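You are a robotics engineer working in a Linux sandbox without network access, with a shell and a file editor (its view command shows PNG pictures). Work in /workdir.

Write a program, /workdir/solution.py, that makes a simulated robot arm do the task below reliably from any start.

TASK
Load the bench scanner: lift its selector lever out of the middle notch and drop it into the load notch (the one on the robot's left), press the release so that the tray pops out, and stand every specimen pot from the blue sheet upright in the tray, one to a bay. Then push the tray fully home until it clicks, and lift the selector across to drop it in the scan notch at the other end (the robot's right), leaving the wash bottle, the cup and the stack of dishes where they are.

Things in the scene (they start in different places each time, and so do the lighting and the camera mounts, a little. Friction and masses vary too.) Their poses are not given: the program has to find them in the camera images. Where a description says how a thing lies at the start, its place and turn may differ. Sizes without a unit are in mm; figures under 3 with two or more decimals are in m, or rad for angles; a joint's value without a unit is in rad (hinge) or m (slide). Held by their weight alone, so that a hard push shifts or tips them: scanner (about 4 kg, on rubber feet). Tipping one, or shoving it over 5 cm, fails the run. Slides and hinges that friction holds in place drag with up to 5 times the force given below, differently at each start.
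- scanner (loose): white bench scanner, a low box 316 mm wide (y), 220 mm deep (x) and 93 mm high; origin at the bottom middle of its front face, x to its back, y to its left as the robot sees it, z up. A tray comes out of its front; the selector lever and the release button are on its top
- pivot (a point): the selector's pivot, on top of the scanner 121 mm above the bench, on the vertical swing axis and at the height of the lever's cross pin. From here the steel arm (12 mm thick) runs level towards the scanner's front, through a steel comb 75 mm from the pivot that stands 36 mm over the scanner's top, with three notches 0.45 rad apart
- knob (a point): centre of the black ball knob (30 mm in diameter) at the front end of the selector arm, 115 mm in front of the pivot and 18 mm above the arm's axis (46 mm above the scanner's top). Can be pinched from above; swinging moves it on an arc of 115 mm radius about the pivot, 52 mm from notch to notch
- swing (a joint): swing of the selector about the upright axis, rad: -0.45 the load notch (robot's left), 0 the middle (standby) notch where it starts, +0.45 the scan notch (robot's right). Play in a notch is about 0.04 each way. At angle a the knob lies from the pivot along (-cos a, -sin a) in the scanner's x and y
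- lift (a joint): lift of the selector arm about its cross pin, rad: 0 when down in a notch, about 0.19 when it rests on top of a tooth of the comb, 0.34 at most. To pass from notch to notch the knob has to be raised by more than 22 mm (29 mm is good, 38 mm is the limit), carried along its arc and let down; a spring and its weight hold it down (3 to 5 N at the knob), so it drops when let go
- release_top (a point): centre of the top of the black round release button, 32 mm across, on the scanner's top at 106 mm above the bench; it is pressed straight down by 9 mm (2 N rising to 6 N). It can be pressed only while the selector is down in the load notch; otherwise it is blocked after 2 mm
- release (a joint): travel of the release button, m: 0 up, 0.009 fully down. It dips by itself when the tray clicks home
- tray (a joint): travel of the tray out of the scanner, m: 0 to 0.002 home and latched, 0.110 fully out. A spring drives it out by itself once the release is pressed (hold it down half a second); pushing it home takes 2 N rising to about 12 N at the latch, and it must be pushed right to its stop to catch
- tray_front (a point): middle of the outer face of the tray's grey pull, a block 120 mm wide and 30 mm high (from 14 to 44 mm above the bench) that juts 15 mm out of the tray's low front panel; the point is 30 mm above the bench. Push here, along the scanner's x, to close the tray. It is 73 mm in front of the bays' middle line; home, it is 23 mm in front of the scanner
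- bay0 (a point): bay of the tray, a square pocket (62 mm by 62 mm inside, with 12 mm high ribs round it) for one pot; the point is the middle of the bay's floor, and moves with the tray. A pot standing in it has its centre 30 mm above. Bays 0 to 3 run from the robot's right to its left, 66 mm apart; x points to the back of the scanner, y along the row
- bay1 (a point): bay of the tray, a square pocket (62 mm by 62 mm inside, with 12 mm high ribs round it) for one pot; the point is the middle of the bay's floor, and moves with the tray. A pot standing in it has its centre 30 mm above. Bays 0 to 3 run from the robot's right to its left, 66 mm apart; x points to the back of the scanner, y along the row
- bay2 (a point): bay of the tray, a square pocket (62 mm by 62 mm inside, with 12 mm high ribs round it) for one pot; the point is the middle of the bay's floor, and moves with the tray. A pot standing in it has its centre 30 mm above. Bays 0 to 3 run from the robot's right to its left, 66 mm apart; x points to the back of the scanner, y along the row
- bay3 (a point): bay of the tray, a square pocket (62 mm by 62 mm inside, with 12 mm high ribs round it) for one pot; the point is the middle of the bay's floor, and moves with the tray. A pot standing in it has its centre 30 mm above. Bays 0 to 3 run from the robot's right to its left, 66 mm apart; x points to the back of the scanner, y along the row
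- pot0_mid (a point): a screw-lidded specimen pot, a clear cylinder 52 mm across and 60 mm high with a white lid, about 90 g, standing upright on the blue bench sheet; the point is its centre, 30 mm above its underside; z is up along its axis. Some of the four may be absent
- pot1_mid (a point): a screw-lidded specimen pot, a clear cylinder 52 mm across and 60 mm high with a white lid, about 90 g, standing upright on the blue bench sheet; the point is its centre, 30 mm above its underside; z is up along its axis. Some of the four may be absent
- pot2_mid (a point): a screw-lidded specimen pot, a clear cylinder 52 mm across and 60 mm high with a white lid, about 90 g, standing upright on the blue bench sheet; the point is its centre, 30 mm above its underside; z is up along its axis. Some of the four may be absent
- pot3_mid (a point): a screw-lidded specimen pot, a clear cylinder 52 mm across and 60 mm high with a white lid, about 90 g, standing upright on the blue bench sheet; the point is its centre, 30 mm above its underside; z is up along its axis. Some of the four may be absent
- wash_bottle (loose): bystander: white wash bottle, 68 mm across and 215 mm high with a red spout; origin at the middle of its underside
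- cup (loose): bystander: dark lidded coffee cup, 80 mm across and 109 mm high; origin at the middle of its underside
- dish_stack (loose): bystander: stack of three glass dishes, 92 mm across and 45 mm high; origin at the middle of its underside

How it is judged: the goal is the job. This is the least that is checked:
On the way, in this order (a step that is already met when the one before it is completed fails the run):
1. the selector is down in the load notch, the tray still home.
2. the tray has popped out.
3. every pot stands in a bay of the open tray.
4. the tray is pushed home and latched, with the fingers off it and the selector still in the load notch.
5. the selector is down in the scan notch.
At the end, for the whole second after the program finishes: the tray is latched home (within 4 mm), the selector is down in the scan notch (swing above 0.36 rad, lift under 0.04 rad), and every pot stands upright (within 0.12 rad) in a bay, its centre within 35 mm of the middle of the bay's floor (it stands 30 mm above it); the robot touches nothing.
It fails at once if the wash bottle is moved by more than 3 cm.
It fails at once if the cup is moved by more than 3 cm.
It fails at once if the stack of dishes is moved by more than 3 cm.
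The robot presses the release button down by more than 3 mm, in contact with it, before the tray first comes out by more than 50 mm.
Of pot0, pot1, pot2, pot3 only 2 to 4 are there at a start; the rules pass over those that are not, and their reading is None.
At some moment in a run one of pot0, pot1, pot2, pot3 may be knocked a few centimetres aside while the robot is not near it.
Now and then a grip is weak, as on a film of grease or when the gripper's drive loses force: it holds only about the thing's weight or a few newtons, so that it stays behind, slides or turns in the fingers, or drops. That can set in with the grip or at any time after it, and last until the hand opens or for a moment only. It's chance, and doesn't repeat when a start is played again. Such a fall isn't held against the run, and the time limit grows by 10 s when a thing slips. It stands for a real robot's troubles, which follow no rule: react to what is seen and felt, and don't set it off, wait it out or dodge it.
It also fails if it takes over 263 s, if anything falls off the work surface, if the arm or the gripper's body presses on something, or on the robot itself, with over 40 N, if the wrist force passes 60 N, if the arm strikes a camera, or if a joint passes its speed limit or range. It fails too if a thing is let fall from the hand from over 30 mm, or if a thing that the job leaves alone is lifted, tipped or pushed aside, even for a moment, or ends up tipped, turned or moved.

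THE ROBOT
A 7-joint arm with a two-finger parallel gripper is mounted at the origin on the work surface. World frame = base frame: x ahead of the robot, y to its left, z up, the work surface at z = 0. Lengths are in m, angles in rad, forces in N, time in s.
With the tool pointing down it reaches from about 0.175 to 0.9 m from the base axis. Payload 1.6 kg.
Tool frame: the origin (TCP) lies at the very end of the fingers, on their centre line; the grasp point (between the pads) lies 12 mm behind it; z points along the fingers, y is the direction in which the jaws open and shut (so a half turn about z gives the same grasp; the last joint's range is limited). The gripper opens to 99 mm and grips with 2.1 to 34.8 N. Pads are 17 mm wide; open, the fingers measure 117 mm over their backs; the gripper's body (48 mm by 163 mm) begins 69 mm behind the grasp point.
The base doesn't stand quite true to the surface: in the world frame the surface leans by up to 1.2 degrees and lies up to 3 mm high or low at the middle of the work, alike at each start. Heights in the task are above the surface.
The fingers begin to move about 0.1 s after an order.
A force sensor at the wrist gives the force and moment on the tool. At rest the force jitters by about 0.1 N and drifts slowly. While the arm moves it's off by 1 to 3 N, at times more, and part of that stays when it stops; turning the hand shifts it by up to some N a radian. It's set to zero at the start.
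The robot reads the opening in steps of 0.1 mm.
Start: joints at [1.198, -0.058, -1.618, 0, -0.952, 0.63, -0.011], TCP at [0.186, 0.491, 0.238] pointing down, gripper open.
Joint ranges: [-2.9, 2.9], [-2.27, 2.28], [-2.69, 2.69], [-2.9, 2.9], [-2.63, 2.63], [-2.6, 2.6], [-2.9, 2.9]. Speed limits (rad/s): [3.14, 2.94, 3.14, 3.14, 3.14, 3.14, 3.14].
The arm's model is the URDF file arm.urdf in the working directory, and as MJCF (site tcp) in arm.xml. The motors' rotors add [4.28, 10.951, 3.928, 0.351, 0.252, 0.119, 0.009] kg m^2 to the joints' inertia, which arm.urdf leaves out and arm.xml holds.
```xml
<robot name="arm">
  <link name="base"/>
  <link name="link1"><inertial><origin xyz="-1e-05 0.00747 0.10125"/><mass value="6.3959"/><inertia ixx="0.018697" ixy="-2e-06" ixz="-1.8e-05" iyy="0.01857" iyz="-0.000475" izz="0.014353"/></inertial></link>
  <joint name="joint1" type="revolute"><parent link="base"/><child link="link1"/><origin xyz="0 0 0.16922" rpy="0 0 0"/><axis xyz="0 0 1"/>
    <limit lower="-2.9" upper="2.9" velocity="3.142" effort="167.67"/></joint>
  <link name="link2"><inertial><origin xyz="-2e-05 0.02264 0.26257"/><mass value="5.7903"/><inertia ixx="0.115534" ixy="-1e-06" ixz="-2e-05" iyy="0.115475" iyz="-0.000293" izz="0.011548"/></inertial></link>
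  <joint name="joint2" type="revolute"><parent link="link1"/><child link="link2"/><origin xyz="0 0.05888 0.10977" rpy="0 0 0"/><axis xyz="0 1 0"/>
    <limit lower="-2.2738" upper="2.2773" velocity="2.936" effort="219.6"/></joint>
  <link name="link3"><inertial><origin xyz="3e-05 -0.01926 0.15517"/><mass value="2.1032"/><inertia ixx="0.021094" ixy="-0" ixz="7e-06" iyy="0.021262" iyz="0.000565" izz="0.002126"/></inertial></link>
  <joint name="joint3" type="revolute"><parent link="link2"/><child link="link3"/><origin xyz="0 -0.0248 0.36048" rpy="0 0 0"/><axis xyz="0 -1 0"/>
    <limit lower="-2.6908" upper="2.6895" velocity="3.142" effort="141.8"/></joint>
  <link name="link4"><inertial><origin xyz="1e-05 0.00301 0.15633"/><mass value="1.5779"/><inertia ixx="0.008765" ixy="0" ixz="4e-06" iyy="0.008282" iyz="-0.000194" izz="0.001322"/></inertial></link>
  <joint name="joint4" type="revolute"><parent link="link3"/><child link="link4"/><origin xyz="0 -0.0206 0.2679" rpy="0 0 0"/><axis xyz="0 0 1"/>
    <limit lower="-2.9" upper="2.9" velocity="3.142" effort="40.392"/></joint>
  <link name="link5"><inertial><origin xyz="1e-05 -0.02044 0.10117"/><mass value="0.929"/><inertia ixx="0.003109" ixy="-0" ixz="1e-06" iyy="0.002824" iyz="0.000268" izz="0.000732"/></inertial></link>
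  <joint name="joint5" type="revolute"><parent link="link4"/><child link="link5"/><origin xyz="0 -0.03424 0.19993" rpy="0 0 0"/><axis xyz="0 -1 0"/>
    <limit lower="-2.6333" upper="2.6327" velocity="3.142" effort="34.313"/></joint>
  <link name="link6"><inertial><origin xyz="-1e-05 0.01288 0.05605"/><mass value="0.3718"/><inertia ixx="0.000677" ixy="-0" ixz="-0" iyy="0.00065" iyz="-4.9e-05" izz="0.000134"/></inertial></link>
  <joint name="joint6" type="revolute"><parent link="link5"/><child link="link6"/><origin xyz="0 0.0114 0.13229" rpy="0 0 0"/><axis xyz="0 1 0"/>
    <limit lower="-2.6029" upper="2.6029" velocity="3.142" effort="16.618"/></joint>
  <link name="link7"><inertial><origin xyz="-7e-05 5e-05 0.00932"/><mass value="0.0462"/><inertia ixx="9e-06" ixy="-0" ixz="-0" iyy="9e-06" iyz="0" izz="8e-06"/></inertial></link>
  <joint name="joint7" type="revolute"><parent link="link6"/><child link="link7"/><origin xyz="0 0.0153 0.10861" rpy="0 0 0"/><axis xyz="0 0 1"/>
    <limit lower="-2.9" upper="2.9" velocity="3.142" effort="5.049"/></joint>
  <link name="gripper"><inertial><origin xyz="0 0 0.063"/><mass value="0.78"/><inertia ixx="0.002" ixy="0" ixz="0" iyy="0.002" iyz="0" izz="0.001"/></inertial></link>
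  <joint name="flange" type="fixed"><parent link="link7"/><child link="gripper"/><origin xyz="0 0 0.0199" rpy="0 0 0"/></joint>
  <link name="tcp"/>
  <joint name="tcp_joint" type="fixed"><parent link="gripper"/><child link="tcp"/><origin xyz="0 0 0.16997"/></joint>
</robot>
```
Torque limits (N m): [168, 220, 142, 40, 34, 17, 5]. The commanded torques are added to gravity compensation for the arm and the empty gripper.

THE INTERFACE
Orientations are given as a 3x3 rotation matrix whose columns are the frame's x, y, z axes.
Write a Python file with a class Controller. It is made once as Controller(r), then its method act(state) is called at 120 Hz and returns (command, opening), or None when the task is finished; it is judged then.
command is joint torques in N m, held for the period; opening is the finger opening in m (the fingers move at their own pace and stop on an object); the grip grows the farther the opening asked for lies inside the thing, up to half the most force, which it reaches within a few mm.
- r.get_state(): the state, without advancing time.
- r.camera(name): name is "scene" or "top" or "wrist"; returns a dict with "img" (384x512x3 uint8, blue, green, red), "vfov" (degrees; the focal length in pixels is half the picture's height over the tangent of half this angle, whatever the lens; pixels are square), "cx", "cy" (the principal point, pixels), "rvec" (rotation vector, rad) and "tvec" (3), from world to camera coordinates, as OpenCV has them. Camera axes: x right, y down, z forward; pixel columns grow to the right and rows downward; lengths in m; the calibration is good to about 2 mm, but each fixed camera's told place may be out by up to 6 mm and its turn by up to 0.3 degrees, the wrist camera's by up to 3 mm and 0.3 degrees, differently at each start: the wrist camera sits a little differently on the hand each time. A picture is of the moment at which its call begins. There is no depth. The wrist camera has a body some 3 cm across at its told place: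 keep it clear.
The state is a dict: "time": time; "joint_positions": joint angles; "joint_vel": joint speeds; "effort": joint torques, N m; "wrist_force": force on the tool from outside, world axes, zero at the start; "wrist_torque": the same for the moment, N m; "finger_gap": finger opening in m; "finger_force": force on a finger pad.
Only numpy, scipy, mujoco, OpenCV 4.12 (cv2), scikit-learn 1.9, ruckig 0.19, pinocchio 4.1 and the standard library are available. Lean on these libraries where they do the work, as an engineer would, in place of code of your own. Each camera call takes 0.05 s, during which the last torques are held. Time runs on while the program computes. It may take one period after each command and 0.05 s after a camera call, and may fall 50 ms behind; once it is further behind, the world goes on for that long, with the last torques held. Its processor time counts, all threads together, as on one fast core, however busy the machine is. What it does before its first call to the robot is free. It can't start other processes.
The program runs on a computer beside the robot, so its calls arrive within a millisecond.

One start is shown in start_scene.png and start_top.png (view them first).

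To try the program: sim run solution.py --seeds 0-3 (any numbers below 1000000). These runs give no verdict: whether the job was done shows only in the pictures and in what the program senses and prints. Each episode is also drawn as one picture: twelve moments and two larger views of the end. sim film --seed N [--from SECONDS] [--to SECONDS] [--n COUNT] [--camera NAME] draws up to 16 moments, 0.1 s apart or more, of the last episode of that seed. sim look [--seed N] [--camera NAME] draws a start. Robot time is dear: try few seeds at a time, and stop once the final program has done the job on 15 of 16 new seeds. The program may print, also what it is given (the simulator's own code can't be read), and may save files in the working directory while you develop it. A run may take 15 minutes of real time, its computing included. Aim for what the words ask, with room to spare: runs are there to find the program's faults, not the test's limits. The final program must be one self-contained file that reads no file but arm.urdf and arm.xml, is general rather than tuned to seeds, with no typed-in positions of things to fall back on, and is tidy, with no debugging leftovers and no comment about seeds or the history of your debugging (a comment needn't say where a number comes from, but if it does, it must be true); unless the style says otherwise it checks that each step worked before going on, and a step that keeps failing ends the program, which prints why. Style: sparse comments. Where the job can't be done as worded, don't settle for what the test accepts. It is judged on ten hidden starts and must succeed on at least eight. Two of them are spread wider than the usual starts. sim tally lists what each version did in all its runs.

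View /workdir/start_scene.png

View /workdir/start_top.png

```bash
cd /workdir; ls -la; cat arm.xml; sim --help; nproc; python -V
```

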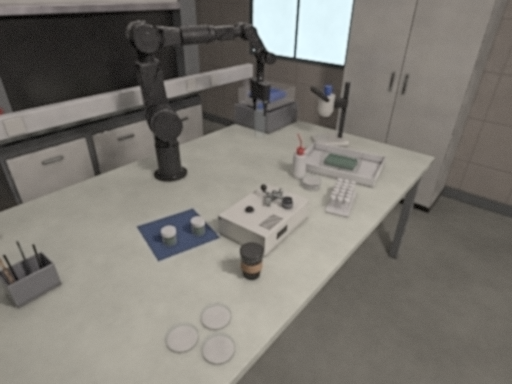

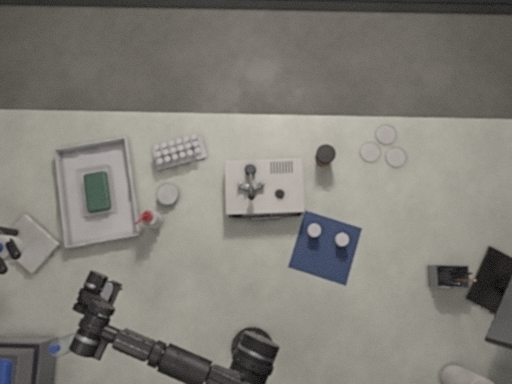

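```text
total 496
drwxr-xr-x  3 agent agent   4096 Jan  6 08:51 .
drwxr-xr-x 23 root  root    4096 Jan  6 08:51 ..
-rw-r--r--  1 agent agent   3472 Jan  1  1970 arm.urdf
-rw-r--r--  1 agent agent   2408 Jan  1  1970 arm.xml
drwxr-xr-x  2 agent agent   4096 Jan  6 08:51 pics
-rw-r--r--  1 agent agent 233992 Jan  1  1970 start_scene.png
-rw-r--r--  1 agent agent 247608 Jan  1  1970 start_top.png
<mujoco model="arm">
  <compiler angle="radian" eulerseq="XYZ"/>
  <worldbody>
    <body name="link1" pos="0 0 0.16922" euler="0 0 0">
      <joint name="joint1" axis="0 0 1" range="-2.9 2.9" armature="4.28"/>
      <inertial pos="-1e-05 0.00747 0.10125" mass="6.3959" fullinertia="0.018697 0.01857 0.014353 -2e-06 -1.8e-05 -0.000475"/>
      <body name="link2" pos="0 0.05888 0.10977" euler="0 0 0">
        <joint name="joint2" axis="0 1 0" range="-2.2738 2.2773" armature="11"/>
        <inertial pos="-2e-05 0.02264 0.26257" mass="5.7903" fullinertia="0.115534 0.115475 0.011548 -1e-06 -2e-05 -0.000293"/>
        <body name="link3" pos="0 -0.0248 0.36048" euler="0 0 0">
          <joint name="joint3" axis="0 -1 0" range="-2.6908 2.6895" armature="3.93"/>
          <inertial pos="3e-05 -0.01926 0.15517" mass="2.1032" fullinertia="0.021094 0.021262 0.002126 -0 7e-06 0.000565"/>
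          <body name="link4" pos="0 -0.0206 0.2679" euler="0 0 0">
            <joint name="joint4" axis="0 0 1" range="-2.9 2.9" armature="0.351"/>
            <inertial pos="1e-05 0.00301 0.15633" mass="1.5779" fullinertia="0.008765 0.008282 0.001322 0 4e-06 -0.000194"/>
            <body name="link5" pos="0 -0.03424 0.19993" euler="0 0 0">
              <joint name="joint5" axis="0 -1 0" range="-2.6333 2.6327" armature="0.252"/>
              <inertial pos="1e-05 -0.02044 0.10117" mass="0.929" fullinertia="0.003109 0.002824 0.000732 -0 1e-06 0.000268"/>
              <body name="link6" pos="0 0.0114 0.13229" euler="0 0 0">
                <joint name="joint6" axis="0 1 0" range="-2.6029 2.6029" armature="0.119"/>
                <inertial pos="-1e-05 0.01288 0.05605" mass="0.3718" fullinertia="0.000677 0.00065 0.000134 -0 -0 -4.9e-05"/>
                <body name="link7" pos="0 0.0153 0.10861" euler="0 0 0">
                  <joint name="joint7" axis="0 0 1" range="-2.9 2.9" armature="0.00923"/>
                  <inertial pos="-7e-05 5e-05 0.00932" mass="0.0462" fullinertia="9e-06 9e-06 8e-06 -0 -0 0"/>
                  <body name="gripper" pos="0 0 0.0199" euler="0 0 0">
                    <inertial pos="0 0 0.063" mass="0.78" diaginertia="0.002 0.002 0.001"/>
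                    <site name="tcp" pos="0 0 0.16997"/>
                  </body>
                </body>
              </body>
            </body>
          </body>
        </body>
      </body>
    </body>
  </worldbody>
</mujoco>usage: sim [-h] {run,look,film,tally} ...

positional arguments:
  {run,look,film,tally}

options:
  -h, --help            show this help message and exit
4
Python 3.13.15
```

```bash
cd /workdir; for c in run look film tally; do sim $c --help; done; sim look --seed 1; sim look --seed 1 --camera wrist; ls pics
```

```text
usage: sim run [-h] [--seeds SEEDS] [--film] program

positional arguments:
  program

options:
  -h, --help     show this help message and exit
  --seeds SEEDS
  --film
usage: sim look [-h] [--seed SEED] [--camera CAMERA]

options:
  -h, --help       show this help message and exit
  --seed SEED
  --camera CAMERA
usage: sim film [-h] [--seed SEED] [--from START] [--to STOP] [--n N]
                [--camera CAMERA]

options:
  -h, --help       show this help message and exit
  --seed SEED
  --from START
  --to STOP
  --n N
  --camera CAMERA
usage: sim tally [-h] [program]

positional arguments:
  program

options:
  -h, --help  show this help message and exit
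picture: /workdir/pics/look_1.png
picture: /workdir/pics/look_2.png
look_1.png
look_2.png
```

```bash
cd /workdir; for s in 2 3 4 5 6 7 8 9; do sim look --seed $s --camera top; done; python -c "
import cv2,glob
for f in sorted(glob.glob('pics/*')): print(f,cv2.imread(f).shape)"
```

View /workdir/pics/look_1.png

View /workdir/pics/look_2.png

```text
picture: /workdir/pics/look_3.png
picture: /workdir/pics/look_4.png
picture: /workdir/pics/look_5.png
picture: /workdir/pics/look_6.png
picture: /workdir/pics/look_7.png
picture: /workdir/pics/look_8.png
picture: /workdir/pics/look_9.png
picture: /workdir/pics/look_10.png
pics/look_1.png (384, 512, 3)
pics/look_10.png (384, 512, 3)
pics/look_2.png (384, 512, 3)
pics/look_3.png (384, 512, 3)
pics/look_4.png (384, 512, 3)
pics/look_5.png (384, 512, 3)
pics/look_6.png (384, 512, 3)
pics/look_7.png (384, 512, 3)
pics/look_8.png (384, 512, 3)
pics/look_9.png (384, 512, 3)
```

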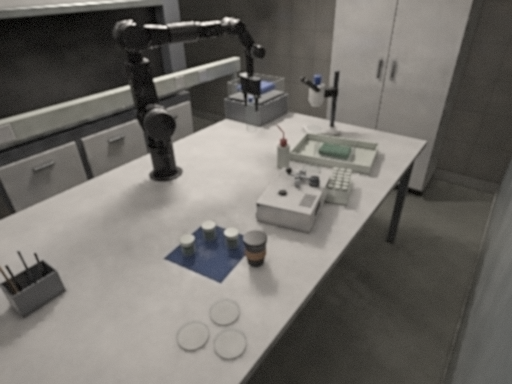

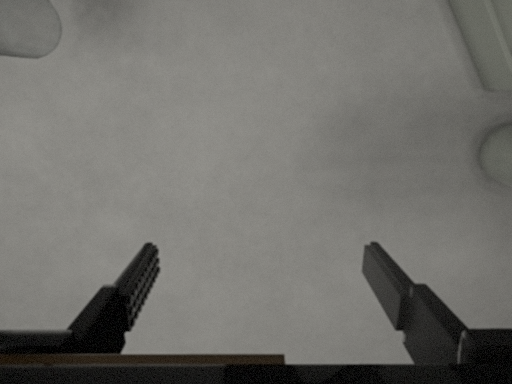

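```bash
cd /workdir; python -c "
import cv2,numpy as np
I=[cv2.imread(f'pics/look_{i}.png') for i in range(3,11)]
I=[cv2.resize(i[60:384,60:460],None,fx=1.25,fy=1.25) for i in I]
cv2.imwrite('/tmp/m.png',np.vstack([np.hstack(I[:4]),np.hstack(I[4:])]))"
```

View /tmp/m.png

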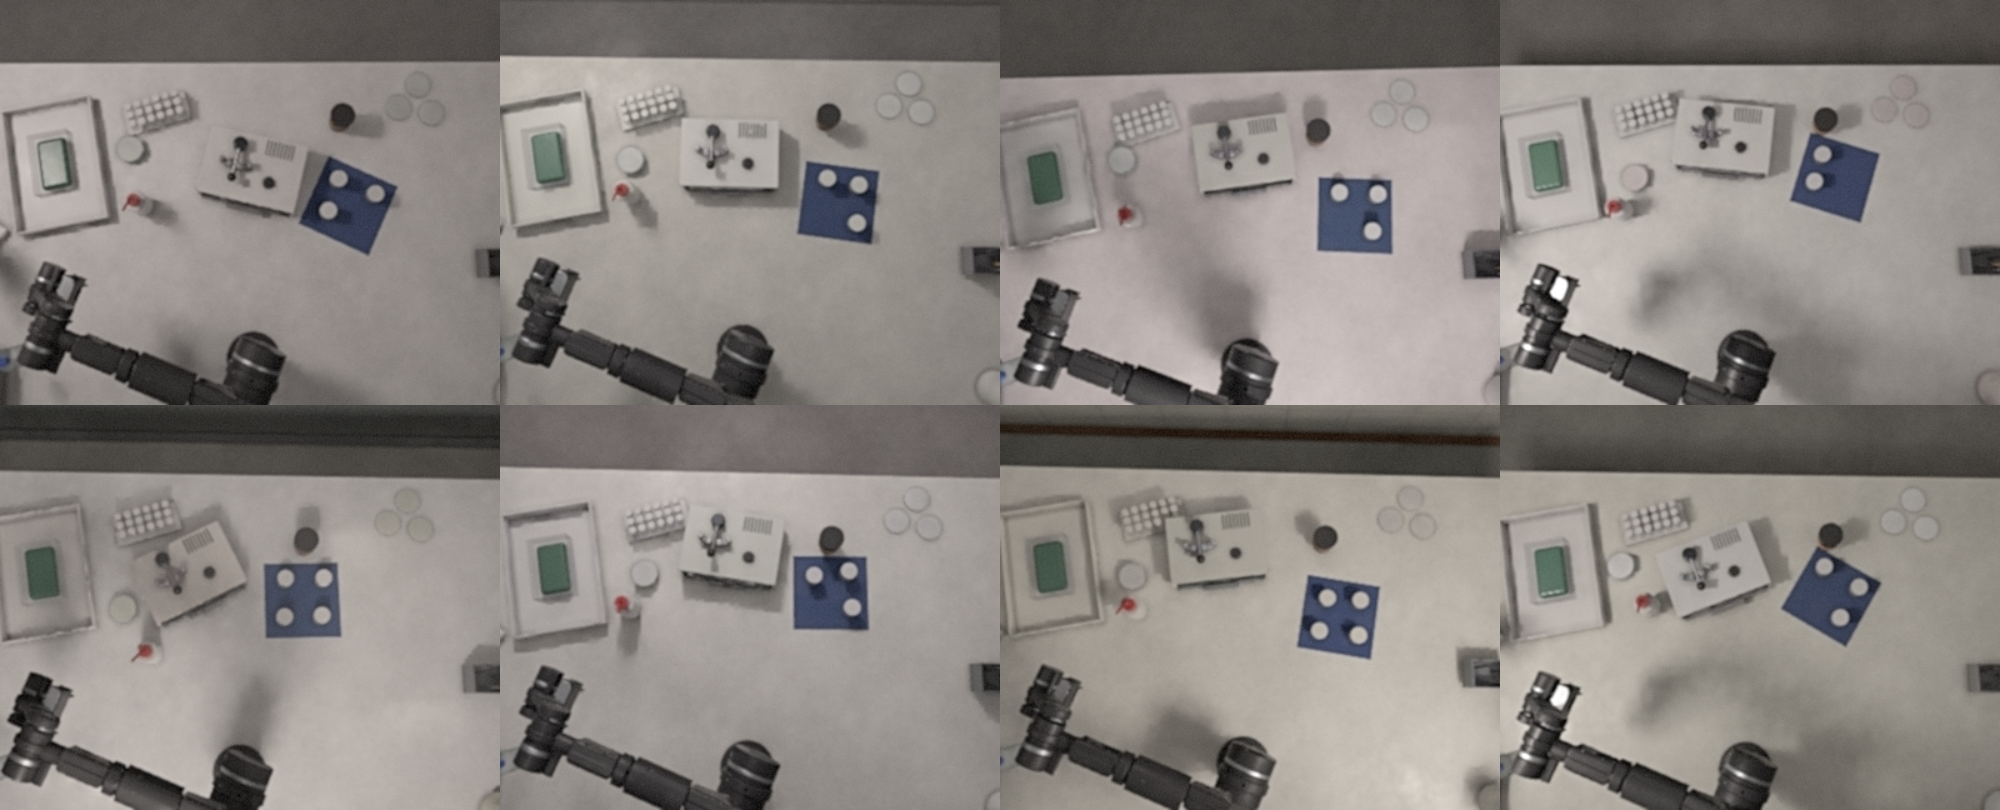

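```bash
mkdir -p /workdir/dev && cd /workdir && cat > dev/probe.py <<'E'
import numpy as np, mujoco, cv2, pickle, time
from scipy.spatial.transform import Rotation as Rot
DT=1/120
def down(yaw):
    c,s=np.cos(yaw),np.sin(yaw)
    return np.array([[-c,-s,0],[-s,c,0],[0,0,-1.]])
class Controller:
    def __init__(s,r):
        s.r=r; s.m=mujoco.MjModel.from_xml_path('arm.xml'); s.d=mujoco.MjData(s.m)
        s.st=r.get_state(); s.q=np.array(s.st['joint_positions']); s.q0=s.q.copy(); s.v=np.zeros(7); s.a=np.zeros(7); s.I=np.zeros(7)
        s.g=s.job(); s.open=0.099; s.log=[]; s.pics=[]
    def fk(s,q):
        s.d.qpos[:]=q; mujoco.mj_kinematics(s.m,s.d); mujoco.mj_comPos(s.m,s.d)
        J=np.zeros((6,7)); mujoco.mj_jacSite(s.m,s.d,J[:3],J[3:],0)
        return s.d.site_xpos[0].copy(), s.d.site_xmat[0].reshape(3,3).copy(),J
    def ik(s,p,R,q):
        q=q.copy()
        for i in range(30):
            p0,R0,J=s.fk(q); e=np.r_[p-p0,Rot.from_matrix(R@R0.T).as_rotvec()]
            J=np.vstack([J,[0,0,0,0,1,1,0]]); e=np.r_[e,-0.32-q[4]-q[5]]
            dq=np.linalg.solve(J.T@J+1e-6*np.eye(7),J.T@e); q+=np.clip(dq,-.3,.3)
        return q
    def mv(s,p,yaw,T):
        q0=s.q.copy(); q1=s.ik(np.array(p),down(yaw),q0); print(q1.round(2)); t0=s.st['time']
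        while True:
            u=min(1,(s.st['time']-t0)/T)
            s.q=q0+(q1-q0)*(10*u**3-15*u**4+6*u**5); s.v=(q1-q0)*(30*u**2-60*u**3+30*u**4)/T; s.a=(q1-q0)*(60*u-180*u**2+120*u**3)/T/T
            yield
            if u>=1: break
        for i in range(70): yield
    def snap(s,n):
        c=s.r.camera(n); c['q']=np.array(s.st['joint_positions']); c['name']=n; c['p'],c['R'],_=s.fk(c['q']); s.pics.append(c)
    def job(s):
        print(s.st, s.fk(s.q)[:2])
        for n in ['top','scene','wrist']:
            s.snap(n); yield
        yield from s.mv([0.186,0.491,0.35],1.2,1.0)
        for p,y in [([.45,0,.35],0),([.5,0.03,.25],0),([.55,0.03,.22],0),([.42,0.0,.22],0),([.5,0.03,.25],1.57),([.45,-.28,.25],0),([.45,-.28,.15],0)]:
            yield from s.mv(p,y,2.0); s.snap('wrist'); yield
        s.open=0
        for i in range(150): yield
        s.snap('wrist'); s.snap('scene')
        pickle.dump((s.pics,s.log),open('dev/probe.pkl','wb'))
    def act(s,st):
        s.st=st
        try: next(s.g)
        except StopIteration: return None
        q=np.array(st['joint_positions']); v=np.array(st['joint_vel'])
        s.d.qpos[:]=q; s.d.qvel[:]=0; mujoco.mj_forward(s.m,s.d); M=np.zeros((7,7))
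        for i in range(7): mujoco.mj_mulM(s.m,s.d,M[i],np.eye(7)[i])
        w=25
        s.I+=(s.q-q)*DT*5
        tau=M@(s.a+w*w*(s.q-q+s.I)+1.6*w*(s.v-v))
        s.log.append(np.r_[st['time'],q,v,s.q,s.v,tau,M@s.a,st['wrist_force'],st['finger_gap'],st['finger_force'],st['effort']])
        return tau,s.open
E
time sim run dev/probe.py --seeds 0
```

```text
seed 0: ran (22.97 s)
  peaks (forces smoothed over 0.04 s; joint_speed as a share of its limit): {'wrist_N': 0.76, 'joint_speed': 0.46}
  printed:
    {'time': 0.0, 'joint_positions': array([ 1.19769088e+00, -5.72349405e-02, -1.61846639e+00,  6.55891559e-05,
           -9.51943988e-01,  6.29771645e-01, -1.12775300e-02]), 'joint_vel': array([-6.72356743e-04, -2.78846641e-04, -5.53304775e-04, -2.17942610e-05,
            3.11442646e-04,  1.02763879e-03,  1.04923148e-04]), 'effort': array([-1.35827125e-01, -1.89585933e+01,  2.10986352e+01, -5.74622915e-01,
            1.49478721e+00, -2.51816586e-03,  6.50173815e-03]), 'wrist_force': array([0., 0., 0.]), 'wrist_torque': array([-0.00308264, -0.00199397, -0.00463678]), 'finger_force': 0.0, 'finger_gap': 0.099081} (array([0.18564785, 0.49063786, 0.23785699]), array([[-3.53983381e-01, -9.35251548e-01, -5.54774657e-04],
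           [-9.35250733e-01,  3.53983806e-01, -1.23733810e-03],
           [ 1.35360362e-03,  8.08562791e-05, -9.99999081e-01]]))
    [ 1.2  -0.05 -1.39 -0.   -1.06  0.74 -0.  ]
    [-0.01 -0.26 -1.58  0.   -1.07  0.75 -0.01]
    [ 0.05 -0.13 -1.66 -0.   -0.96  0.64  0.05]
    [ 0.04  0.02 -1.58  0.   -0.93  0.61  0.04]
    [-0.01 -0.36 -1.91 -0.   -0.95  0.63 -0.01]
    [ 0.05 -0.13 -1.66 -0.   -0.96  0.64 -1.52]
    [-0.57 -0.05 -1.58 -0.   -0.96  0.64 -0.57]
    [-0.57  0.   -1.74 -0.   -0.86  0.54 -0.57]
seed 0 drawn, picture: /workdir/pics/film_1_0.png
1 run

real	0m13.666s
user	0m0.013s
sys	0m0.013s
```

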